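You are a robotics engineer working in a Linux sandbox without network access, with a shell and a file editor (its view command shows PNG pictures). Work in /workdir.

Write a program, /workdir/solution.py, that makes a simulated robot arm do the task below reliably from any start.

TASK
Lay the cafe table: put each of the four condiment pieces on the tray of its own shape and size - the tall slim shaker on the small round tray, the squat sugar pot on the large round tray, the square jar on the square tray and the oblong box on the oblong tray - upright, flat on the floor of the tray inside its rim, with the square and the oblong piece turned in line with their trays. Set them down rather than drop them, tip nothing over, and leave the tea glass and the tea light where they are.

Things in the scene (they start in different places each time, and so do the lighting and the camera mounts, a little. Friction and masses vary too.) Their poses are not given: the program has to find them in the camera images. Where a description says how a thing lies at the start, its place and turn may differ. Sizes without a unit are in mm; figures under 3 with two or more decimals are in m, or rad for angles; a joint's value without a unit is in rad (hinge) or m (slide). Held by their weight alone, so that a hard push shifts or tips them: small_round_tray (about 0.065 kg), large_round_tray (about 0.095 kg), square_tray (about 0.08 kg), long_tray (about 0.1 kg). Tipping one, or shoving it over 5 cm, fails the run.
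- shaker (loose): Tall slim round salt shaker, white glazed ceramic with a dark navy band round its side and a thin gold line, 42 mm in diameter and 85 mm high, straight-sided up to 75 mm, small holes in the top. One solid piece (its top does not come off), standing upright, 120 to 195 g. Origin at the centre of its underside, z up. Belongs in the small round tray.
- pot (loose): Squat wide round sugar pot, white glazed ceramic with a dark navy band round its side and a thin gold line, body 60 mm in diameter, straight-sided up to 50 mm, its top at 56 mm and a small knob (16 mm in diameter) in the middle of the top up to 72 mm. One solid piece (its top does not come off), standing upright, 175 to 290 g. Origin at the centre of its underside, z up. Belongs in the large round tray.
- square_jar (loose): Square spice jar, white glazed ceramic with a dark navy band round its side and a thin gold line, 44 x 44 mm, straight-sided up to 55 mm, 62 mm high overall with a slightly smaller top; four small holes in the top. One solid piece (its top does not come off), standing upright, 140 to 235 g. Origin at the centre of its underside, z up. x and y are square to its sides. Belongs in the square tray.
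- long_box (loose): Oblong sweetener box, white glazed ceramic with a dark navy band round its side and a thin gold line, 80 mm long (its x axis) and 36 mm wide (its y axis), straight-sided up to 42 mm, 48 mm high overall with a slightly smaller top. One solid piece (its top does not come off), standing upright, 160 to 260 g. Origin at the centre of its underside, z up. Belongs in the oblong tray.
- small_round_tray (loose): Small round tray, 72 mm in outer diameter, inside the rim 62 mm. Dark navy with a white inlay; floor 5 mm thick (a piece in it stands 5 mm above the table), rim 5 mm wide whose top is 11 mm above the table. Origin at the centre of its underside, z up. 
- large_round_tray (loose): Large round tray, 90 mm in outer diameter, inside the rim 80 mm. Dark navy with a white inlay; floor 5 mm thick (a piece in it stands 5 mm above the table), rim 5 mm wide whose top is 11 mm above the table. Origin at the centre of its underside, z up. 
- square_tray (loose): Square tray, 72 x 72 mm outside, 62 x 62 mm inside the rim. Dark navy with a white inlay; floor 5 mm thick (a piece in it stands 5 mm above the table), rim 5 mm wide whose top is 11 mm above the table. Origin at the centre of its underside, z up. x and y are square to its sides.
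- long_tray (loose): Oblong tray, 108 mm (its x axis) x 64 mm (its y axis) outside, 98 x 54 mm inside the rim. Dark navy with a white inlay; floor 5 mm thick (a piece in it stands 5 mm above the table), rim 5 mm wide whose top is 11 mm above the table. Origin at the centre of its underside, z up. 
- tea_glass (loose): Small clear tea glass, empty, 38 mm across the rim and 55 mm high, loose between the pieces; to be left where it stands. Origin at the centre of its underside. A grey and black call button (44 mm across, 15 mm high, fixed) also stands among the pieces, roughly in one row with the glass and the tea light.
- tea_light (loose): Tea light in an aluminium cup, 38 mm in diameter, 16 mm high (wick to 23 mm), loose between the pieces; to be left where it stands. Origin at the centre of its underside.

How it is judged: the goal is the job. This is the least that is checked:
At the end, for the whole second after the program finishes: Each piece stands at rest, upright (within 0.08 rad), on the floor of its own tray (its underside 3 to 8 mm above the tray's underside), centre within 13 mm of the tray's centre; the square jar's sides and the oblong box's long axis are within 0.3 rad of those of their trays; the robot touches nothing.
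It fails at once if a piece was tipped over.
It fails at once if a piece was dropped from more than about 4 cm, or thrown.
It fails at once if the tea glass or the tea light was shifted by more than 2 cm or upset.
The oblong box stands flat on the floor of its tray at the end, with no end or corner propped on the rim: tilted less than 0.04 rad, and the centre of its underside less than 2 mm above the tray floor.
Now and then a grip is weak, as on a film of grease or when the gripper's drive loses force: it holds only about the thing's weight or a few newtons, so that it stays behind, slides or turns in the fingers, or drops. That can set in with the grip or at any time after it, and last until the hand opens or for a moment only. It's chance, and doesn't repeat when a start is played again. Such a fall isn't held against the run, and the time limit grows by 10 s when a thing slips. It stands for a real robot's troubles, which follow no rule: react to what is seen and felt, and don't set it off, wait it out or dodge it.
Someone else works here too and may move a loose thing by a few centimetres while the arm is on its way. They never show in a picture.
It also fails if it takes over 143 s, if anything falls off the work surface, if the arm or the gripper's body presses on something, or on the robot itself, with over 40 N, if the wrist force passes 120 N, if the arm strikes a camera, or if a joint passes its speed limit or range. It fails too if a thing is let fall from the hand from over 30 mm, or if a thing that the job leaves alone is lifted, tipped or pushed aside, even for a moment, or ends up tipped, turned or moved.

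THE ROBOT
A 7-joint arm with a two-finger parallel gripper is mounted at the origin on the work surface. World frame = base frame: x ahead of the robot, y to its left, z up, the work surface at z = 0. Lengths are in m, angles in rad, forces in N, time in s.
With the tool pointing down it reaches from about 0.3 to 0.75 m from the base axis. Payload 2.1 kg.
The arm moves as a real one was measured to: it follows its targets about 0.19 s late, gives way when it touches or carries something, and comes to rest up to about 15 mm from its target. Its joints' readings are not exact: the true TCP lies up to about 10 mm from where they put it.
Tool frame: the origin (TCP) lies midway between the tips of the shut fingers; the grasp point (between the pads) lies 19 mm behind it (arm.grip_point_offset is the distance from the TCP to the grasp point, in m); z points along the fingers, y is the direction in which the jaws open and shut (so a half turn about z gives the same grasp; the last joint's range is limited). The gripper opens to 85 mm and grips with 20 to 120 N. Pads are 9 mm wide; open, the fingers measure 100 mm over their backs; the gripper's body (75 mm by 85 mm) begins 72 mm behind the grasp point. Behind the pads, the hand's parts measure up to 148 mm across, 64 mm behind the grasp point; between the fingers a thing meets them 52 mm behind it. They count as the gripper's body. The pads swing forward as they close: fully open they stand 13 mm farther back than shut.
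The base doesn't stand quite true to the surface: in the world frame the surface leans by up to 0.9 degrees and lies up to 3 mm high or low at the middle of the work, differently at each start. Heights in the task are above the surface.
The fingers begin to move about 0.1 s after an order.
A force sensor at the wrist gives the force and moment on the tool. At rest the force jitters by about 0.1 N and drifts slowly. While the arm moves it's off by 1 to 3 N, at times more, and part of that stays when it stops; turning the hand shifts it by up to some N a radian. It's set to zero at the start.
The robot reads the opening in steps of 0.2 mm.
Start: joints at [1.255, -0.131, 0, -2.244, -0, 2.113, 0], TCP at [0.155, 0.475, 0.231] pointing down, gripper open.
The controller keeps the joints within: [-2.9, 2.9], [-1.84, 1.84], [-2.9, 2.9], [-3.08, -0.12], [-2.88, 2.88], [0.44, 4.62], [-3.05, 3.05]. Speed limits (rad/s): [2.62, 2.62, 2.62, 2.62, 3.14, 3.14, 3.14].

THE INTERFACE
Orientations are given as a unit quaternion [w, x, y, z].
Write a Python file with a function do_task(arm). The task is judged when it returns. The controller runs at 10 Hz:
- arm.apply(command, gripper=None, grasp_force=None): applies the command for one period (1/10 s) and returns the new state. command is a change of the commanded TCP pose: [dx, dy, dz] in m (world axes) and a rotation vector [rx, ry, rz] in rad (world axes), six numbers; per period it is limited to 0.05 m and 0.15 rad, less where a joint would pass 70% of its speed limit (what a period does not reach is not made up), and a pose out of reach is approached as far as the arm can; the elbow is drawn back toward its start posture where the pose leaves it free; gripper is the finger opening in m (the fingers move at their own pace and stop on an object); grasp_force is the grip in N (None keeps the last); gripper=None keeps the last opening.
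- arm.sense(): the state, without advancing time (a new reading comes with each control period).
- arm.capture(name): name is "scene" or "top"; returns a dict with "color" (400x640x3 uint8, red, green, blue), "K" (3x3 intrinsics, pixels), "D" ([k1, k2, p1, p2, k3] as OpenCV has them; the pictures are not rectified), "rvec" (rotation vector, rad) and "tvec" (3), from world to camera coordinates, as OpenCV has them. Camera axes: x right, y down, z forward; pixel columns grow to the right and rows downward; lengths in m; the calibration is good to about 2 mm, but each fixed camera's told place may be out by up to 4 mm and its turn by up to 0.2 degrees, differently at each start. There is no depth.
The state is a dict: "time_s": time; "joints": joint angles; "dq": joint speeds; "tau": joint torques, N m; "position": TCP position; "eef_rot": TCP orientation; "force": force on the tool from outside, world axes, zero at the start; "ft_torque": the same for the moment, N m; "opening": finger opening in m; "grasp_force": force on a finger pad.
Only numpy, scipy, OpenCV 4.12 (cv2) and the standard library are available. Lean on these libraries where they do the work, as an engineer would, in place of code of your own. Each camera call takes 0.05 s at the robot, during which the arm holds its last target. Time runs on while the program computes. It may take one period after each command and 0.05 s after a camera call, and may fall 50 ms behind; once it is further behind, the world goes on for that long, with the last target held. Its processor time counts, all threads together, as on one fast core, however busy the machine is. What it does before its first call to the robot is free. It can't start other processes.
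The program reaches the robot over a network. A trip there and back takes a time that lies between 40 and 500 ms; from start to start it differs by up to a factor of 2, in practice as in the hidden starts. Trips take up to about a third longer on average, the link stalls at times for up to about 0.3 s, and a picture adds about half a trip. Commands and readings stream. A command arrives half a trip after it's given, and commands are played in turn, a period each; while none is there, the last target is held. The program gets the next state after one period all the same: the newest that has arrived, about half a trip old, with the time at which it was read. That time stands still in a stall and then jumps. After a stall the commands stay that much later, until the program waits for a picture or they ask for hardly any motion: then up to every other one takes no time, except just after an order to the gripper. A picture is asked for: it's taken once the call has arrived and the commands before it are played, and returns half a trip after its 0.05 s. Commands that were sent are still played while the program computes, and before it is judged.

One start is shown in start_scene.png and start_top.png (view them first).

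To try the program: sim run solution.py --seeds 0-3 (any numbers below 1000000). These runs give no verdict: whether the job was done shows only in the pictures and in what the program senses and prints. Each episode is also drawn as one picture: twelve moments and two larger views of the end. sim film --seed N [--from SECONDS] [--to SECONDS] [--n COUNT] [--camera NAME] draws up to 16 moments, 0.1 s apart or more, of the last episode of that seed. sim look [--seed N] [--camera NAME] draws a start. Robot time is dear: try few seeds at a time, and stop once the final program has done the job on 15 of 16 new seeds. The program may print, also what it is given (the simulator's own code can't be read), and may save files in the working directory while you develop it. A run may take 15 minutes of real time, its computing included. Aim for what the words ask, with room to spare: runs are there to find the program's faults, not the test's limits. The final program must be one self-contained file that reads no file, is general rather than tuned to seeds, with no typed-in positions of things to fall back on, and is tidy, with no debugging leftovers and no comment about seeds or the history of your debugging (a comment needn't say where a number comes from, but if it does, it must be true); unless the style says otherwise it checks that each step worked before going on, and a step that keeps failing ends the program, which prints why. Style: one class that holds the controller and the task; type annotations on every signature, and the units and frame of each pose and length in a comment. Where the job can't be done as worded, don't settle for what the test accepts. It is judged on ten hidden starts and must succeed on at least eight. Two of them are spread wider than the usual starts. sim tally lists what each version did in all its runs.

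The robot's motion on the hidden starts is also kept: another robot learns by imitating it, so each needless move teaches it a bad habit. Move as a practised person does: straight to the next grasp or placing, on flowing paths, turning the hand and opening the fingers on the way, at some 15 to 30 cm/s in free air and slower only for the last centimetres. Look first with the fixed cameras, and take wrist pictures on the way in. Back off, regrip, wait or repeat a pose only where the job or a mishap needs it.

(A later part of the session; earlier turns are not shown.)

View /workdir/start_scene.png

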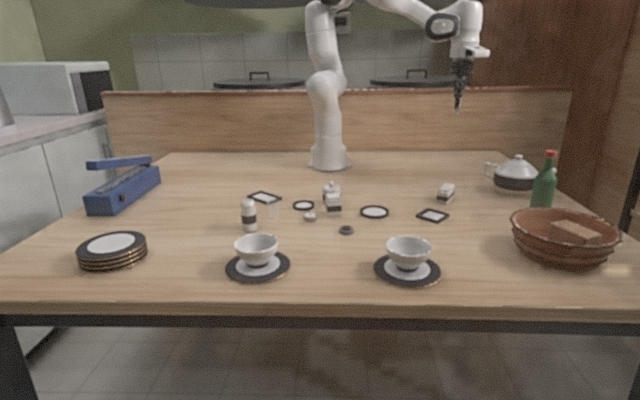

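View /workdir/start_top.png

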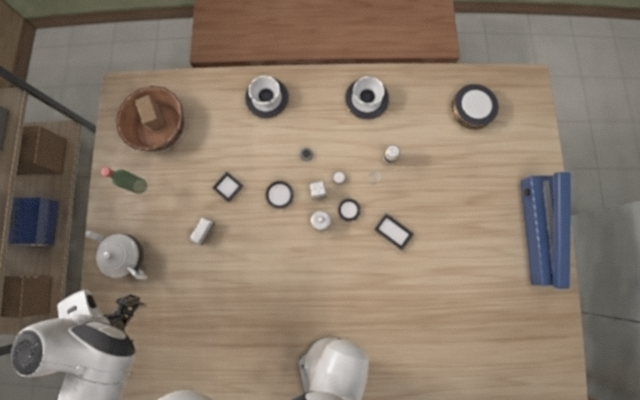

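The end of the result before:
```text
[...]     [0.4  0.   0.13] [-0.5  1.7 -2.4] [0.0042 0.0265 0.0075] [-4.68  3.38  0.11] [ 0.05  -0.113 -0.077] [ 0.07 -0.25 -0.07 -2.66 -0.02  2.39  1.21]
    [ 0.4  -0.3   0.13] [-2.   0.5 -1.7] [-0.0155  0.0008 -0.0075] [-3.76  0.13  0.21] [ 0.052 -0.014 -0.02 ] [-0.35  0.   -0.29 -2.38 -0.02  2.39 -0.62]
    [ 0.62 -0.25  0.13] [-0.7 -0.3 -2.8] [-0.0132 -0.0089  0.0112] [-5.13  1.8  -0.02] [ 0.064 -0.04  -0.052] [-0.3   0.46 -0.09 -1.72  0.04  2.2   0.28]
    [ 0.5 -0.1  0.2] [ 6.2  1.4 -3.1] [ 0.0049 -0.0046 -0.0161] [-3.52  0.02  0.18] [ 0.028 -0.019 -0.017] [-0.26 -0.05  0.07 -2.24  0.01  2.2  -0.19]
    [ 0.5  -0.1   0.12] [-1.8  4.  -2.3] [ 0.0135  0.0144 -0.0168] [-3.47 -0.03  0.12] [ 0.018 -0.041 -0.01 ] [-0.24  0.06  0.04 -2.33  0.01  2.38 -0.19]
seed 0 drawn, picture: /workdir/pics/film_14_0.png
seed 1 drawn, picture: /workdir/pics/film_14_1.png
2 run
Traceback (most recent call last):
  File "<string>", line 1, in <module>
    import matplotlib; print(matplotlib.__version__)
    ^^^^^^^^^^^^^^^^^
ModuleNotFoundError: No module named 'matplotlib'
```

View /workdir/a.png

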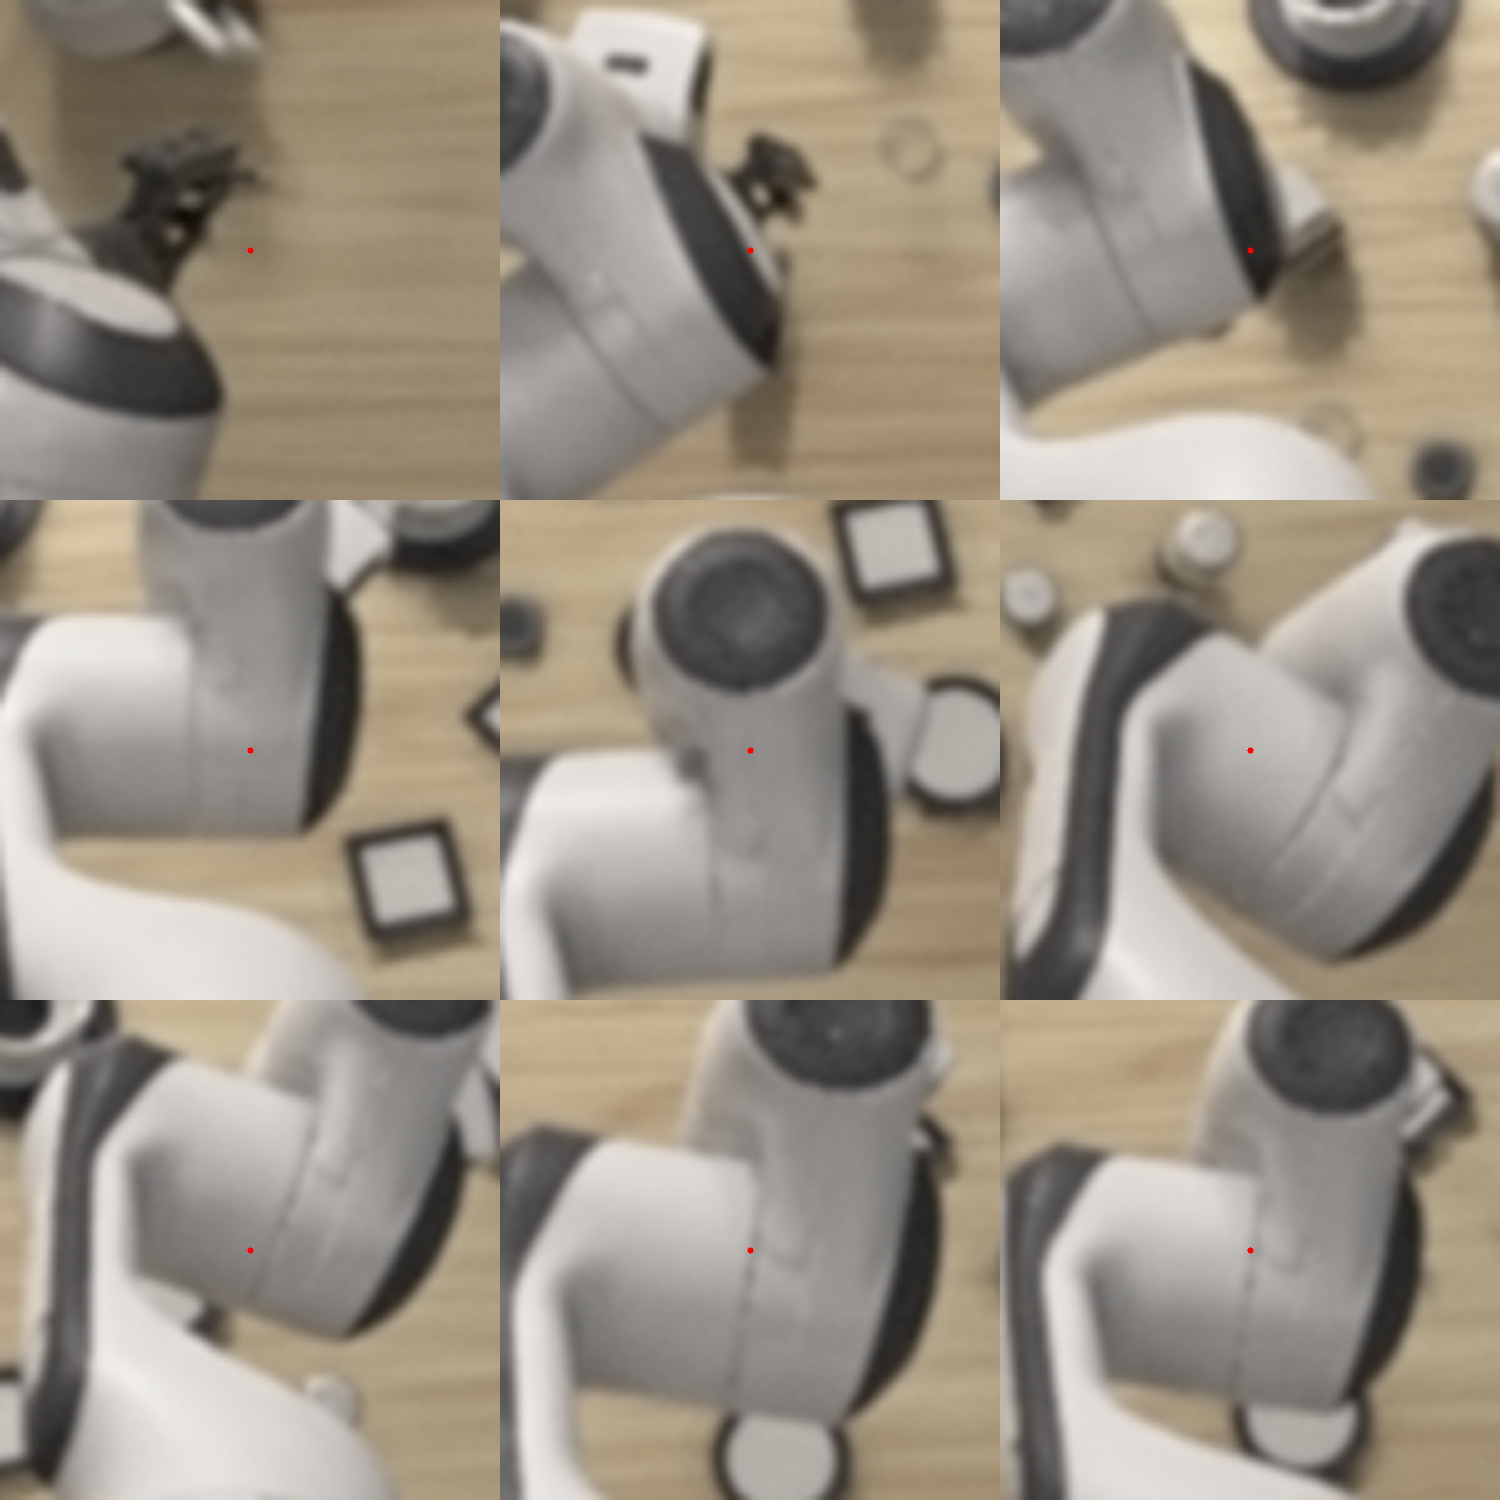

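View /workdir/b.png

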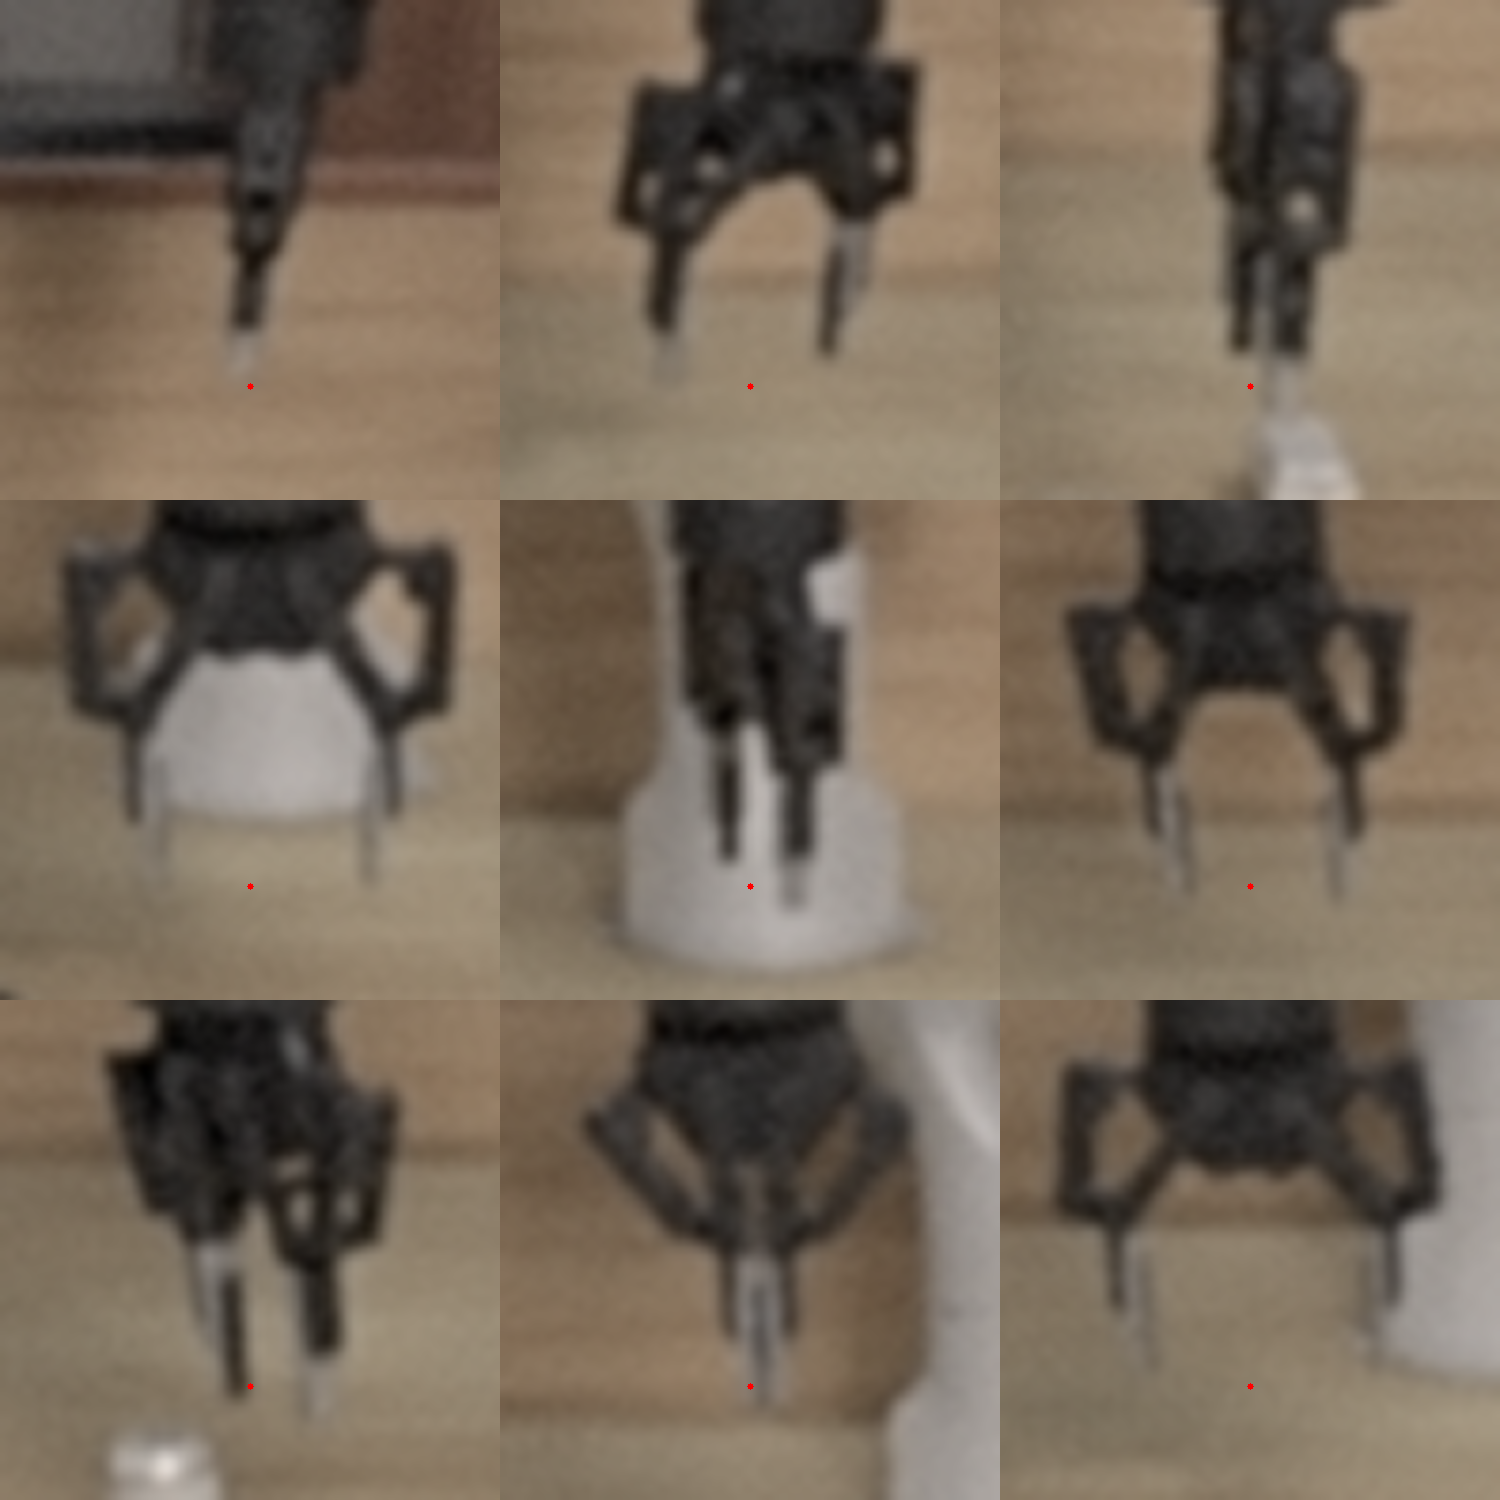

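```bash
cd /workdir; cat > kin.py <<'E'
import pickle,numpy as np
from scipy.spatial.transform import Rotation as Ro
np.set_printoptions(linewidth=200,suppress=True,precision=4)
DH=[(0,.333,0),(0,0,-np.pi/2),(0,.316,np.pi/2),(.0825,0,np.pi/2),(-.0825,.384,-np.pi/2),(0,0,np.pi/2),(.088,0,np.pi/2)]
def frames(q):
    T=np.eye(4);out=[]
    for (a,d,al),t in zip(DH,q):
        ca,sa,c,s=np.cos(al),np.sin(al),np.cos(t),np.sin(t)
        T=T@np.array([[c,-s,0,a],[s*ca,c*ca,-sa,-d*sa],[s*sa,c*sa,ca,d*ca],[0,0,0,1]]);out.append(T)
    return out
def rot(s): q=s['eef_rot'];return Ro.from_quat(np.r_[q[1:],q[0]])
if __name__=='__main__':
  for e in (0,1):
    log,pics=pickle.load(open(f'data/exp{e}.pkl','rb'))
    for p in pics[:5]:
        s=p['s2'];T=frames(s['joints'])[-1]
        print(T[:3,:3].T@(s['position']-T[:3,3]),Ro.from_matrix(T[:3,:3].T@rot(s).as_matrix()).as_rotvec(),p['s']['time_s'],s['time_s'])
  for s in log[:62]+log[-45:]: print(round(s['time_s'],3),s['cmd'],1e3*(s['position']-s['cmd']).round(4),s['dq'].round(2),s['force'].round(1),s['opening'],s['g'])
E
python kin.py
```

```text
[-0.     -0.      0.2984] [ 0. -0.  0.] 0.0 0.3417
[ 0.     -0.      0.2984] [ 0.  0. -0.] 3.7417 4.1417
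[0.     0.     0.2984] [0. 0. 0.] 6.6417 7.0333
[ 0.     -0.      0.2984] [ 0. -0.  0.] 10.4333 10.825
[-0.     -0.      0.2984] [ 0. -0. -0.] 13.725 14.125
[-0.     -0.      0.2984] [ 0.  0. -0.] 0.0 0.4167
[-0.     -0.      0.2984] [0. 0. 0.] 3.8167 4.3
[ 0.     -0.      0.2984] [0. 0. 0.] 6.8 7.2833
[-0.     -0.      0.2984] [ 0. -0.  0.] 10.6833 11.1667
[-0.     -0.      0.2984] [ 0. -0. -0.] 14.0667 14.55
0.517 [0.157  0.4741 0.2294] [-1.7  1.1  0.6] [-0.  0.  0.  0.  0. -0. -0.] [ 0.1 -0.1 -0. ] 0.085407 0.085
0.617 [0.1621 0.471  0.2277] [-6.9  4.1  2.3] [-0. -0. -0. -0.  0.  0. -0.] [ 0.  -0.1  0.1] 0.085407 0.085
0.717 [0.1702 0.4662 0.2249] [-14.9   8.9   5.1] [-0. -0. -0.  0. -0.  0.  0.] [-0.1  0.   0.1] 0.084909 0.085
0.817 [0.1809 0.4598 0.2213] [-24.9  14.7   8.4] [-0.03 -0.   -0.01 -0.02 -0.    0.   -0.  ] [-1.   0.1  0.4] 0.084909 0.085
0.917 [0.194  0.4521 0.2168] [-34.5  20.   11.5] [-0.07  0.   -0.06 -0.04  0.   -0.   -0.  ] [-0.8  0.  -0.7] 0.084909 0.085
1.017 [0.209  0.4431 0.2117] [-42.5  24.   14. ] [-0.11 -0.   -0.1  -0.07 -0.    0.02 -0.  ] [ 0.4  0.5 -0.1] 0.084909 0.085
1.117 [0.2258 0.4332 0.2061] [-48.6  27.7  16.1] [-0.15 -0.   -0.13 -0.11  0.    0.09 -0.  ] [-0.9  0.9  0. ] 0.084909 0.085
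1.217 [0.2438 0.4225 0.1999] [-53.3  31.   17.7] [-0.18 -0.   -0.16 -0.13 -0.    0.12  0.  ] [ 1.   0.7 -0.9] 0.084909 0.085
1.317 [0.2629 0.4112 0.1935] [-57.3  33.5  19.1] [-0.21  0.   -0.17 -0.14 -0.    0.15 -0.  ] [-1.2  0.1 -0.6] 0.084909 0.085
1.417 [0.2826 0.3995 0.1868] [-60.5  35.1  20.6] [-0.23  0.   -0.18 -0.14 -0.02  0.16  0.  ] [-0.1  0.1 -1.2] 0.084909 0.085
1.517 [0.3026 0.3876 0.18  ] [-62.8  35.9  22. ] [-0.25  0.03 -0.19 -0.12 -0.02  0.17 -0.  ] [ 1.3  1.1 -0.3] 0.084909 0.085
1.617 [0.3227 0.3756 0.1732] [-64.1  36.1  22.9] [-0.27  0.07 -0.2  -0.09 -0.02  0.17 -0.  ] [0.4 0.9 0.8] 0.084909 0.085
1.717 [0.3424 0.3639 0.1665] [-64.5  35.9  23.3] [-0.28  0.12 -0.2  -0.05 -0.01  0.18  0.  ] [ 1.7  1.3 -0.1] 0.084909 0.085
1.817 [0.3614 0.3526 0.16  ] [-63.9  35.2  23.2] [-0.28  0.16 -0.19 -0.    0.    0.17 -0.01] [ 0.9 -0.  -0.9] 0.084909 0.085
1.917 [0.3795 0.3419 0.1539] [-62.2  33.6  22.3] [-0.29  0.18 -0.18 -0.01  0.    0.19 -0.02] [ 2.8 -0.5  0.6] 0.084909 0.085
2.017 [0.3962 0.332  0.1483] [-60.   30.5  20.4] [-0.29  0.19 -0.16 -0.    0.    0.2  -0.03] [ 2.  -0.9  0.2] 0.084909 0.085
2.117 [0.4112 0.323  0.1431] [-57.1  26.4  18.1] [-0.28  0.21 -0.14  0.05  0.    0.16 -0.02] [ 1.2 -1.2  0.9] 0.084909 0.085
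2.217 [0.4243 0.3153 0.1387] [-52.7  21.9  16.1] [-0.27  0.23 -0.12  0.11 -0.    0.12 -0.02] [ 0.9 -1.9  0.3] 0.084909 0.085
2.317 [0.4351 0.3089 0.1351] [-46.7  17.3  14.4] [-0.25  0.25 -0.09  0.15 -0.    0.09 -0.01] [1.8 0.3 1.6] 0.084909 0.085
2.417 [0.4431 0.3041 0.1323] [-39.4  12.5  12.3] [-0.24  0.24 -0.06  0.16  0.02  0.07 -0.01] [ 2.8 -1.  -0.1] 0.084909 0.085
2.517 [0.4482 0.3011 0.1306] [-31.3   7.6   9.6] [-0.22  0.23 -0.03  0.16  0.06  0.05 -0.02] [ 1.9 -1.8 -0.5] 0.084909 0.085
2.617 [0.45 0.3  0.13] [-22.2   2.5   6.3] [-0.19  0.19  0.    0.15  0.06  0.04 -0.01] [ 2.7 -1.7 -0.4] 0.084909 0.085
2.717 [0.45 0.3  0.13] [-13.7  -2.2   3.1] [-0.14  0.16 -0.    0.12  0.04  0.02 -0.01] [ 3.2 -0.4 -1.2] 0.084909 0.085
2.817 [0.45 0.3  0.13] [-7.8 -5.5  0.8] [-0.08  0.1   0.    0.08  0.02  0.01  0.  ] [ 3.1 -1.4 -0.3] 0.084909 0.085
2.917 [0.45 0.3  0.13] [-4.5 -7.3 -0.5] [-0.04  0.05  0.    0.04  0.    0.   -0.  ] [ 3.4 -1.6 -0.4] 0.084909 0.085
3.017 [0.45 0.3  0.13] [-3.3 -7.6 -0.7] [-0.05  0.01  0.05  0.01 -0.   -0.   -0.  ] [ 2.6 -1.9  0.1] 0.084909 0.085
3.117 [0.45 0.3  0.13] [-3.4 -6.9 -0.6] [-0.06 -0.    0.07  0.   -0.    0.    0.  ] [ 2.9 -1.4 -0.3] 0.084909 0.085
3.217 [0.45 0.3  0.13] [-3.7 -6.1 -0.5] [-0.07 -0.    0.07  0.    0.    0.    0.  ] [ 2.6 -1.7  0.1] 0.084909 0.085
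3.317 [0.45 0.3  0.13] [-3.9 -5.8 -0.5] [-0.07  0.    0.07  0.    0.    0.   -0.  ] [ 2.8 -1.7 -0.2] 0.084909 0.085
3.417 [0.45 0.3  0.13] [-3.9 -5.6 -0.6] [-0.07  0.    0.07  0.    0.   -0.   -0.  ] [ 2.6 -1.5 -0.1] 0.084909 0.085
3.517 [0.45 0.3  0.13] [-3.9 -5.6 -0.6] [-0.07  0.    0.07  0.   -0.    0.   -0.  ] [ 2.6 -1.4 -0.2] 0.084909 0.085
3.617 [0.45 0.3  0.13] [-4.  -5.6 -0.7] [-0.07  0.    0.07  0.   -0.   -0.   -0.  ] [ 2.5 -1.4 -0.2] 0.084909 0.085
3.717 [0.45 0.3  0.13] [-4.  -5.4 -0.7] [-0.06 -0.    0.06  0.   -0.    0.    0.  ] [ 2.5 -1.4 -0.2] 0.084909 0.085
3.817 [0.45 0.3  0.13] [-4.1 -5.3 -0.7] [-0.06  0.    0.06  0.    0.   -0.    0.  ] [ 2.8 -1.4 -0.1] 0.084909 0.085
4.4 [0.4529 0.2992 0.13  ] [-7.1 -4.1 -0.8] [-0. -0. -0.  0. -0.  0.  0.] [ 2.4 -1.3  0. ] 0.084909 0.07
4.5 [0.4608 0.2968 0.13  ] [-15.1  -1.7  -0.8] [ 0. -0.  0.  0.  0. -0.  0.] [ 2.7 -1.4 -0. ] 0.084909 0.07
4.6 [0.473  0.2932 0.13  ] [-26.9   1.9  -0.6] [-0.04 -0.    0.03  0.01  0.    0.   -0.06] [ 2.6 -1.1 -0.4] 0.075447 0.07
4.7 [0.4884 0.2887 0.13  ] [-40.2   6.   -0. ] [-0.09  0.04  0.03  0.07  0.   -0.   -0.34] [ 1.7 -1.8  0.1] 0.06996899999999999 0.07
4.8 [0.5061 0.2835 0.13  ] [-51.5   9.3   0.9] [-0.16  0.11  0.03  0.17  0.   -0.   -0.65] [ 1.2 -1.4 -0.6] 0.06996899999999999 0.07
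4.9 [0.5252 0.2779 0.13  ] [-58.9  11.2   1.8] [-0.23  0.2   0.03  0.26  0.    0.   -0.92] [ 2.2 -1.6  0.6] 0.06996899999999999 0.07
5.0 [0.5448 0.2721 0.13  ] [-62.3  11.8   2.3] [-0.28  0.27  0.04  0.36  0.01 -0.   -1.13] [ 2.6 -1.6  0.2] 0.06996899999999999 0.07
5.1 [0.5639 0.2665 0.13  ] [-62.7  11.5   2.4] [-0.32  0.34  0.06  0.46  0.03 -0.08 -1.27] [-0.3 -0.2 -1.5] 0.06996899999999999 0.07
5.2 [0.5816 0.2613 0.13  ] [-61.3  10.2   2. ] [-0.34  0.38  0.08  0.53  0.03 -0.15 -1.33] [ 1.2 -2.1 -1.1] 0.06996899999999999 0.07
5.3 [0.597  0.2568 0.13  ] [-57.4   8.3   1.8] [-0.35  0.4   0.11  0.58  0.02 -0.19 -1.32] [ 1.5 -1.1 -0.5] 0.06996899999999999 0.07
5.4 [0.6092 0.2532 0.13  ] [-50.6   6.    1.6] [-0.34  0.4   0.12  0.6  -0.   -0.21 -1.24] [-0.8  1.1 -1.6] 0.06996899999999999 0.07
5.5 [0.6171 0.2508 0.13  ] [-40.9   3.2   1.2] [-0.31  0.39  0.12  0.58 -0.   -0.2  -1.12] [-1.3 -0.9  0.5] 0.06996899999999999 0.07
5.6 [0.62 0.25 0.13] [-28.1  -0.2   0.6] [-0.27  0.35  0.12  0.53 -0.   -0.19 -0.94] [-0.6  0.3  0.7] 0.06996899999999999 0.07
5.7 [0.62 0.25 0.13] [-15.3  -3.3  -0.2] [-0.21  0.29  0.1   0.43 -0.   -0.15 -0.7 ] [-0.6 -0.5  0.8] 0.06996899999999999 0.07
5.8 [0.62 0.25 0.13] [-6.2 -5.1 -1.2] [-0.13  0.2   0.07  0.29 -0.   -0.1  -0.41] [-0.1 -0.3  0.3] 0.06996899999999999 0.07
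5.9 [0.62 0.25 0.13] [-1.1 -5.3 -2.2] [-0.06  0.1   0.04  0.14 -0.   -0.05 -0.16] [-0.7 -0.9  0.5] 0.06996899999999999 0.07
6.0 [0.62 0.25 0.13] [ 0.5 -4.1 -2.9] [-0.01  0.04  0.03  0.05  0.   -0.02 -0.05] [-0.7  0.3  0.4] 0.06996899999999999 0.07
6.1 [0.62 0.25 0.13] [ 0.4 -2.5 -2.9] [-0.   -0.    0.02  0.01 -0.   -0.01 -0.01] [-1.2  0.5  0.1] 0.06996899999999999 0.07
6.2 [0.62 0.25 0.13] [-0.  -1.2 -2.6] [-0.    0.    0.02  0.01  0.   -0.    0.  ] [-1.5  0.2  0.2] 0.06996899999999999 0.07
6.3 [0.62 0.25 0.13] [-0.2 -0.5 -2.5] [-0.02  0.    0.01  0.01  0.   -0.   -0.  ] [-1.6  0.   0. ] 0.06996899999999999 0.07
6.4 [0.62 0.25 0.13] [-0.2 -0.4 -2.5] [-0.02  0.    0.02  0.   -0.   -0.   -0.  ] [-1.4  0.1 -0.1] 0.06996899999999999 0.07
6.5 [0.62 0.25 0.13] [-0.1 -0.6 -2.5] [-0.02 -0.    0.02 -0.    0.    0.   -0.  ] [-1.4  0.2 -0. ] 0.06996899999999999 0.07
6.6 [0.62 0.25 0.13] [-0.1 -0.6 -2.5] [-0.02  0.    0.02  0.    0.   -0.    0.  ] [-1.4  0.1  0. ] 0.06996899999999999 0.07
6.7 [0.62 0.25 0.13] [-0.1 -0.6 -2.5] [-0.02  0.    0.01  0.    0.   -0.    0.  ] [-1.2  0.1  0.1] 0.06996899999999999 0.07
6.8 [0.62 0.25 0.13] [-0.2 -0.4 -2.5] [-0.01  0.    0.01 -0.    0.   -0.    0.  ] [-1.5  0.1  0.1] 0.06996899999999999 0.07
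7.383 [0.6199 0.2485 0.13  ] [-0.2  1.4 -2.6] [ 0.  0. -0.  0.  0. -0. -0.] [-1.4  0.1  0.1] 0.06996899999999999 0.07
7.483 [0.6195 0.2442 0.13  ] [ 0.1  5.8 -2.6] [-0. -0.  0.  0.  0. -0.  0.] [-1.4  0.3 -0. ] 0.06996899999999999 0.07
7.583 [0.619  0.2373 0.13  ] [ 0.8 12.4 -2.6] [-0.01  0.   -0.   -0.   -0.   -0.    0.  ] [-1.2  0.3 -0.1] 0.06996899999999999 0.07
20.633 [ 0.62 -0.25  0.13] [-0.7 -0.3 -2.8] [-0.03 -0.    0.03 -0.    0.   -0.    0.  ] [ 3.2 -7.2 -0.1] 0.040089 0.04
21.208 [ 0.6176 -0.247   0.1314] [ 2.  -2.6 -4.2] [ 0. -0.  0.  0.  0.  0.  0.] [ 3.1 -7.   0.1] 0.040089 0.0
21.308 [ 0.6111 -0.2389  0.1352] [  8.6 -10.7  -8. ] [-0. -0.  0. -0.  0. -0.  0.] [ 3. -7. -0.] 0.040089 0.0
21.408 [ 0.6012 -0.2266  0.1409] [ 18.6 -22.6 -13.8] [-0.01 -0.    0.02  0.   -0.    0.    0.  ] [ 2.9 -6.6  0.3] 0.030378 0.0
21.508 [ 0.5889 -0.2111  0.1481] [ 31.8 -35.6 -21.1] [-0.01 -0.01  0.07 -0.01 -0.    0.   -0.08] [ 2.8 -7.2 -0.5] 0.015437999999999999 0.0
21.608 [ 0.5749 -0.1936  0.1563] [ 45.4 -47.1 -28.7] [-0.   -0.15  0.11 -0.19 -0.04  0.   -0.26] [ 3.8 -6.8 -0.4] 0.000996 0.0
21.708 [ 0.56  -0.175  0.165] [ 55.2 -55.  -34.7] [-0.   -0.35  0.16 -0.4  -0.07  0.   -0.4 ] [ 3.4 -7.8 -0.9] 0.0 0.0
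21.808 [ 0.5451 -0.1564  0.1737] [ 61. -59. -37.] [ 0.   -0.52  0.19 -0.56 -0.07 -0.   -0.5 ] [ 4.6 -6.2 -0.7] 0.0 0.0
21.908 [ 0.5311 -0.1389  0.1819] [ 63.  -59.1 -35.9] [-0.   -0.63  0.22 -0.66 -0.05  0.   -0.57] [ 4.2 -6.4  1.9] 0.0 0.0
22.008 [ 0.5188 -0.1234  0.1891] [ 61.4 -55.6 -32.3] [ 0.03 -0.69  0.21 -0.69 -0.03  0.   -0.6 ] [ 4.2 -4.6  0.6] 0.0 0.0
22.108 [ 0.5089 -0.1111  0.1948] [ 56.4 -48.7 -27.3] [ 0.07 -0.69  0.17 -0.68 -0.    0.   -0.59] [ 4.4 -6.1  1. ] 0.0 0.0
22.208 [ 0.5024 -0.103   0.1986] [ 48.1 -38.3 -21.5] [ 0.1  -0.64  0.14 -0.61 -0.   -0.   -0.53] [ 3.9 -4.9 -0.7] 0.0 0.0
22.308 [ 0.5 -0.1  0.2] [ 36.8 -24.9 -14.9] [ 0.11 -0.56  0.11 -0.53  0.    0.   -0.45] [ 4.2 -3.4  0.7] 0.0 0.0
22.408 [ 0.5 -0.1  0.2] [ 25.1 -11.9  -8.7] [ 0.1  -0.44  0.06 -0.41  0.    0.   -0.34] [ 2.8 -3.7  0. ] 0.0 0.0
22.508 [ 0.5 -0.1  0.2] [16.1 -3.4 -4.5] [ 0.07 -0.3   0.02 -0.27 -0.    0.   -0.21] [ 3.  -3.3  1. ] 0.0 0.0
22.608 [ 0.5 -0.1  0.2] [10.4  0.3 -2.3] [ 0.02 -0.14  0.   -0.14  0.   -0.   -0.1 ] [ 2.2 -3.6  0.9] 0.0 0.0
22.708 [ 0.5 -0.1  0.2] [ 7.6  1.1 -2. ] [ 0.   -0.03  0.   -0.05  0.    0.   -0.05] [ 3.8 -3.9  0.4] 0.0 0.0
22.808 [ 0.5 -0.1  0.2] [ 6.6  1.2 -2.7] [ 0.   -0.    0.   -0.01  0.    0.   -0.02] [ 3.6 -3.7 -0. ] 0.0 0.0
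22.908 [ 0.5 -0.1  0.2] [ 6.2  1.3 -3.1] [-0.   -0.   -0.   -0.01  0.    0.   -0.01] [ 3.7 -3.6  0.3] 0.0 0.0
23.008 [ 0.5 -0.1  0.2] [ 6.2  1.3 -3.2] [ 0.  0.  0.  0. -0. -0. -0.] [ 3.7 -3.9  0.2] 0.0 0.0
23.108 [ 0.5 -0.1  0.2] [ 6.2  1.3 -3.2] [ 0. -0.  0.  0. -0. -0.  0.] [ 3.8 -3.9  0.2] 0.0 0.0
23.208 [ 0.5 -0.1  0.2] [ 6.1  1.3 -3.2] [-0.  0. -0. -0. -0. -0. -0.] [ 3.9 -3.8  0.1] 0.0 0.0
23.308 [ 0.5 -0.1  0.2] [ 6.1  1.3 -3.2] [ 0. -0.  0.  0. -0.  0.  0.] [ 3.8 -3.8  0.1] 0.0 0.0
23.408 [ 0.5 -0.1  0.2] [ 6.2  1.3 -3.2] [-0.  0. -0. -0.  0.  0. -0.] [ 3.7 -3.9  0.2] 0.0 0.0
23.508 [ 0.5 -0.1  0.2] [ 6.2  1.4 -3.2] [ 0. -0. -0. -0. -0. -0.  0.] [ 3.8 -3.8  0.1] 0.0 0.0
24.083 [ 0.5    -0.1     0.1966] [6.2 1.5 0.3] [ 0. -0. -0.  0. -0.  0.  0.] [ 3.9 -4.   0.2] 0.0 0.085
24.183 [ 0.5    -0.1     0.1875] [6.2 1.5 9.3] [-0.  0.  0. -0.  0. -0. -0.] [ 3.8 -4.   0.1] 0.0 0.085
24.283 [ 0.5    -0.1     0.1747] [ 5.9  1.6 21.9] [ 0.01 -0.   -0.01 -0.02  0.    0.    0.  ] [ 4.2 -3.8  0.4] 0.009711 0.085
24.383 [ 0.5  -0.1   0.16] [ 4.   1.9 34.6] [ 0.01  0.   -0.01 -0.07  0.    0.    0.  ] [ 3.7 -4.1  0.4] 0.024651 0.085
24.483 [ 0.5    -0.1     0.1453] [ 0.9  2.5 44.3] [ 0.01  0.05 -0.01 -0.14  0.    0.17 -0.  ] [ 3.1 -4.3  0.9] 0.039590999999999994 0.085
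24.583 [ 0.5    -0.1     0.1325] [-0.4  2.9 47.5] [ 0.02  0.14 -0.01 -0.18  0.    0.32  0.  ] [ 3.7 -3.8  1.9] 0.054779999999999995 0.085
24.683 [ 0.5    -0.1     0.1234] [-1.2  3.2 42.8] [ 0.02  0.22 -0.01 -0.18  0.    0.38  0.  ] [ 2.7 -3.1  0.8] 0.06971999999999999 0.085
24.783 [ 0.5  -0.1   0.12] [-1.8  3.5 30.6] [ 0.02  0.25 -0.01 -0.14  0.    0.37  0.  ] [ 2.6 -4.1  0.6] 0.08416199999999999 0.085
24.883 [ 0.5  -0.1   0.12] [-2.2  3.8 15.9] [ 0.01  0.24 -0.01 -0.09 -0.    0.3   0.  ] [ 3.9 -3.3 -0.2] 0.084909 0.085
24.983 [ 0.5  -0.1   0.12] [-2.5  4.   4.8] [ 0.01  0.17 -0.01 -0.03  0.    0.18  0.  ] [ 3.2 -4.5 -0.7] 0.084909 0.085
25.083 [ 0.5  -0.1   0.12] [-2.4  4.1 -1.1] [ 0.01  0.07 -0.01  0.   -0.    0.07  0.  ] [ 4.  -3.8 -1.2] 0.084909 0.085
25.183 [ 0.5  -0.1   0.12] [-2.2  4.  -2.4] [ 0.01 -0.01 -0.01 -0.   -0.    0.   -0.  ] [ 3.7 -4.  -0.3] 0.084909 0.085
25.283 [ 0.5  -0.1   0.12] [-1.9  4.  -2.3] [ 0.01  0.   -0.01 -0.   -0.    0.01  0.  ] [ 3.8 -4.1  0.2] 0.084909 0.085
25.383 [ 0.5  -0.1   0.12] [-1.8  4.  -2.3] [ 0.01 -0.   -0.01 -0.   -0.   -0.   -0.  ] [ 3.7 -3.9 -0.2] 0.084909 0.085
25.483 [ 0.5  -0.1   0.12] [-1.8  4.  -2.3] [ 0.01  0.   -0.01  0.    0.    0.    0.  ] [ 3.7 -3.8  0.1] 0.084909 0.085
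25.583 [ 0.5  -0.1   0.12] [-1.8  4.  -2.3] [ 0.01 -0.   -0.01  0.   -0.    0.   -0.  ] [ 3.9 -3.9 -0.1] 0.084909 0.085
25.683 [ 0.5  -0.1   0.12] [-1.8  4.  -2.3] [ 0.01  0.   -0.01 -0.   -0.   -0.   -0.  ] [ 3.7 -3.8 -0.1] 0.084909 0.085
25.783 [ 0.5  -0.1   0.12] [-1.8  4.  -2.3] [ 0.01 -0.   -0.01  0.   -0.   -0.    0.  ] [ 3.9 -3.8  0. ] 0.084909 0.085
25.883 [ 0.5  -0.1   0.12] [-1.8  4.  -2.3] [ 0.01  0.   -0.01 -0.    0.   -0.    0.  ] [ 3.8 -3.9  0. ] 0.084909 0.085
25.983 [ 0.5  -0.1   0.12] [-1.8  4.  -2.3] [ 0.01 -0.   -0.01  0.   -0.    0.    0.  ] [ 3.7 -3.8  0.1] 0.084909 0.085
```

```bash
cd /workdir; cat > ident.py <<'E'
from kin import *
from scipy.optimize import least_squares
def down(y): return Ro.from_euler('z',y)*Ro.from_euler('x',np.pi)
def fkJ(q):
    F=frames(q);T=F[-1];p=T[:3,3]+.2984*T[:3,2]
    return p,T[:3,:3],np.array([np.r_[np.cross(f[:3,2],p-f[:3,3]),f[:3,2]] for f in F]).T
Q0=np.array([1.255,-.131,0,-2.244,0,2.113,0])
def ik(q,p,R,g):
    P,Rm,J=fkJ(q); N=np.eye(7)-np.linalg.pinv(J)@J
    q=q+g*N@(Q0-q)
    for _ in range(4):
        P,Rm,J=fkJ(q); q=q+np.linalg.pinv(J)@np.r_[p-P,Ro.from_matrix(R@Rm.T).as_rotvec()]
    return q
if __name__=='__main__':
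    log,pics=pickle.load(open('data/exp0.pkl','rb'))
    t=np.array([s['time_s'] for s in log]);Q=np.array([s['joints'] for s in log])
    ends=list(np.where(np.diff(t)>.15)[0])+[len(t)-1]
    for g in (.02,.05,.08,.1,.15,.2,.3):
        q=pics[0]['s']['joints'].copy();C=[]
        for s in log: q=ik(q,s['cmd'],down(s['yaw']).as_matrix(),g);C.append(q)
        C=np.array(C);print(g,(Q-C)[ends].std(0))
        if g==.1: print((Q-C)[ends]*1e3)
    print(np.c_[Q[:36,[0,2]],C[:36,[0,2]]])
E
python ident.py
```

```text
0.02 [0.2582 0.0534 0.2559 0.0215 0.167  0.0348 0.1041]
0.05 [0.2384 0.0401 0.2344 0.0205 0.1379 0.0288 0.0866]
0.08 [0.2445 0.0368 0.2397 0.0203 0.129  0.0273 0.081 ]
0.1 [0.2482 0.0358 0.2431 0.0202 0.1262 0.0269 0.0792]
[[-142.7426  -12.0123  145.062    -9.0458  -44.0185  -10.279    35.8499]
 [ -94.5362  -11.9317  110.8992  -22.2293  -66.784    28.6808   56.1411]
 [-318.1346   -8.3457  336.1865   25.9423 -130.8488   -8.7997   81.2407]
 [-309.1041   42.8941  324.6639   20.1439  146.3183  -17.6382 -113.5221]
 [-650.6435  -16.002   654.5762  -17.1735  -41.4276   18.2586   41.3388]
 [-412.1374  -81.5738  490.71    -34.3942 -304.5089   66.7379  172.9597]
 [-777.4088   38.5629  769.6531   10.9464   80.5951   11.7881  -40.3555]
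 [-747.4403   -9.8926  750.6334    7.3641  -59.9295  -14.8924   62.515 ]]
0.15 [0.2532 0.0349 0.2479 0.0201 0.1232 0.0265 0.0771]
0.2 [0.255  0.0347 0.2497 0.0201 0.1223 0.0264 0.0765]
0.3 [0.2558 0.0347 0.2504 0.0201 0.122  0.0264 0.0762]
[[ 1.255  -0.      1.253  -0.002 ]
 [ 1.255   0.      1.2473 -0.0077]
 [ 1.2549 -0.      1.2381 -0.0168]
 [ 1.2526 -0.0007  1.2258 -0.0291]
 [ 1.2468 -0.0053  1.2107 -0.0441]
 [ 1.2367 -0.0144  1.1931 -0.0616]
 [ 1.2225 -0.0269  1.1733 -0.0812]
 [ 1.205  -0.0419  1.152  -0.1027]
 [ 1.1847 -0.0586  1.1294 -0.1254]
 [ 1.1621 -0.0767  1.1062 -0.1491]
 [ 1.1376 -0.0957  1.0828 -0.1732]
 [ 1.1113 -0.1152  1.0598 -0.1972]
 [ 1.084  -0.1347  1.0374 -0.2205]
 [ 1.0558 -0.1536  1.0161 -0.2425]
 [ 1.0274 -0.1717  0.996  -0.2626]
 [ 0.9989 -0.1885  0.9771 -0.2803]
 [ 0.971  -0.2033  0.9598 -0.2951]
 [ 0.9439 -0.2157  0.9441 -0.3069]
 [ 0.9182 -0.2253  0.9306 -0.3155]
 [ 0.894  -0.2319  0.9197 -0.3211]
 [ 0.8718 -0.2356  0.9122 -0.3238]
 [ 0.852  -0.2364  0.9086 -0.3238]
 [ 0.8366 -0.2364  0.9075 -0.3226]
 [ 0.8267 -0.2364  0.9067 -0.3218]
 [ 0.8218 -0.2362  0.9061 -0.3213]
 [ 0.8174 -0.2325  0.9057 -0.3209]
 [ 0.8117 -0.2256  0.9055 -0.3206]
 [ 0.8051 -0.218   0.9053 -0.3204]
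 [ 0.7981 -0.2106  0.9052 -0.3203]
 [ 0.7909 -0.2035  0.9051 -0.3202]
 [ 0.7838 -0.1966  0.905  -0.3201]
 [ 0.777  -0.19    0.905  -0.3201]
 [ 0.7706 -0.1835  0.9049 -0.3201]
 [ 0.7644 -0.1773  0.9049 -0.3201]
 [ 0.7475 -0.1604  0.9008 -0.3205]
 [ 0.7474 -0.1603  0.8892 -0.3212]]
```

```bash
cd /workdir; cat > ident2.py <<'E'
from ident import *
def ik(q,p,R,g,mask):
    P,Rm,J=fkJ(q); N=np.eye(7)-np.linalg.pinv(J)@J
    q=q+g*N@(mask*(Q0-q))
    for _ in range(3):
        P,Rm,J=fkJ(q); q=q+np.linalg.pinv(J)@np.r_[p-P,Ro.from_matrix(R@Rm.T).as_rotvec()]
    return q
if __name__=='__main__':
  log,pics=pickle.load(open('data/exp0.pkl','rb'))
  t=np.array([s['time_s'] for s in log]);Q=np.array([s['joints'] for s in log])
  ends=list(np.where(np.diff(t)>.15)[0])+[len(t)-1]
  for mask in ([0,0,1,0,0,0,0],[0,0,1,0,1,0,0],[0,1,1,1,1,1,0]):
    for g in (.04,.06,.08,.1,.15,.2):
        q=pics[0]['s']['joints'].copy();C=[]
        for s in log: q=ik(q,s['cmd'],down(s['yaw']).as_matrix(),g,np.array(mask));C.append(q)
        C=np.array(C);print(mask,g,(Q-C)[ends].std(0))
        if g==.08: print((Q-C)[ends]*1e3)
E
python ident2.py
```

```text
[0, 0, 1, 0, 0, 0, 0] 0.04 [0.0344 0.0152 0.0358 0.0194 0.037  0.0212 0.0237]
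[0, 0, 1, 0, 0, 0, 0] 0.06 [0.016  0.0142 0.0163 0.0193 0.0153 0.0209 0.0137]
[0, 0, 1, 0, 0, 0, 0] 0.08 [0.029  0.0141 0.0292 0.0193 0.0114 0.0209 0.0139]
[[ 41.8751  -6.6007 -41.4366  -8.7981 -10.9803 -11.1377  12.4013]
 [ 17.4597  -7.0553 -18.4778 -21.5729   4.8387  26.3191  12.6376]
 [ 25.9878  27.7425 -28.1356  29.3935  15.121  -21.2068 -16.7008]
 [ 20.5817  22.8552 -18.5878  22.6461   1.5175 -26.0904  -6.3169]
 [ 67.1096  -7.6273 -63.3745 -17.118  -21.0702  18.0693  26.5567]
 [ 25.3416  -7.6558 -25.6959 -24.2856   3.417   29.0258 -11.4564]
 [-25.631   17.7351  27.8769  11.4228   7.8905   9.9562  13.7271]
 [-23.341    8.0534  26.0186   7.8443  12.691  -16.5057  10.201 ]]
[0, 0, 1, 0, 0, 0, 0] 0.1 [0.0441 0.0142 0.0444 0.0194 0.0146 0.0209 0.0162]
[0, 0, 1, 0, 0, 0, 0] 0.15 [0.0718 0.0143 0.0722 0.0194 0.021  0.0209 0.0201]
[0, 0, 1, 0, 0, 0, 0] 0.2 [0.0884 0.0144 0.0888 0.0194 0.0238 0.0209 0.022 ]
[0, 0, 1, 0, 1, 0, 0] 0.04 [0.0275 0.0148 0.0284 0.0194 0.0297 0.0211 0.0198]
[0, 0, 1, 0, 1, 0, 0] 0.06 [0.015  0.0142 0.0154 0.0193 0.0128 0.0209 0.0134]
[0, 0, 1, 0, 1, 0, 0] 0.08 [0.0307 0.0142 0.0312 0.0194 0.0131 0.0209 0.0152]
[[ 44.5359  -6.5566 -44.1233  -8.7961 -10.5218 -11.1445  12.0758]
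 [ 23.2913  -6.9889 -25.204  -21.564    8.5401  26.2871  10.3872]
 [ 45.134   28.5053 -48.2655  29.4635  22.49   -21.4549 -21.6633]
 [ 31.8764  22.7301 -30.3392  22.6614  -3.2294 -26.1416  -2.8027]
 [ 75.1492  -7.6043 -71.4156 -17.1179 -20.9213  18.0689  26.4486]
 [ 36.8925  -7.3571 -39.0244 -24.2455  10.763   28.8816 -15.9216]
 [-19.3959  17.753   21.7112  11.4225   7.3837   9.9576  14.1042]
 [-20.6765   8.0504  23.3526   7.8442  12.9131 -16.5055  10.041 ]]
[0, 0, 1, 0, 1, 0, 0] 0.1 [0.046  0.0143 0.0467 0.0194 0.0169 0.0209 0.0176]
[0, 0, 1, 0, 1, 0, 0] 0.15 [0.0736 0.0144 0.0742 0.0194 0.0224 0.0209 0.0211]
[0, 0, 1, 0, 1, 0, 0] 0.2 [0.0898 0.0144 0.0904 0.0194 0.0245 0.0209 0.0226]
[0, 1, 1, 1, 1, 1, 0] 0.04 [0.0257 0.0147 0.0264 0.0194 0.026  0.021  0.0181]
[0, 1, 1, 1, 1, 1, 0] 0.06 [0.0154 0.0143 0.0162 0.0194 0.0124 0.0209 0.0139]
[0, 1, 1, 1, 1, 1, 0] 0.08 [0.0315 0.0143 0.0323 0.0194 0.0146 0.0209 0.0162]
[[ 46.7048  -6.5213 -46.3134  -8.7945 -10.1482 -11.15    11.8106]
 [ 27.1903  -6.9547 -29.7009 -21.5594  11.0143  26.2706   8.8829]
 [ 57.8114  28.9486 -61.5906  29.504   27.3494 -21.5988 -24.9363]
 [ 36.1433  22.6919 -34.7786  22.6661  -5.0218 -26.1573  -1.4758]
 [ 76.2825  -7.6011 -72.5491 -17.1178 -20.9004  18.0689  26.4334]
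 [ 43.7361  -7.2143 -46.9196 -24.2263  15.1116  28.8126 -18.5651]
 [-15.714   17.7649  18.0703  11.4222   7.0843   9.9585  14.3269]
 [-19.1547   8.0486  21.83     7.8442  13.04   -16.5054   9.9495]]
[0, 1, 1, 1, 1, 1, 0] 0.1 [0.0469 0.0143 0.0478 0.0194 0.0183 0.0209 0.0185]
[0, 1, 1, 1, 1, 1, 0] 0.15 [0.0745 0.0144 0.0752 0.0194 0.0232 0.0209 0.0216]
[0, 1, 1, 1, 1, 1, 0] 0.2 [0.0905 0.0144 0.0912 0.0194 0.025  0.0209 0.0229]
```

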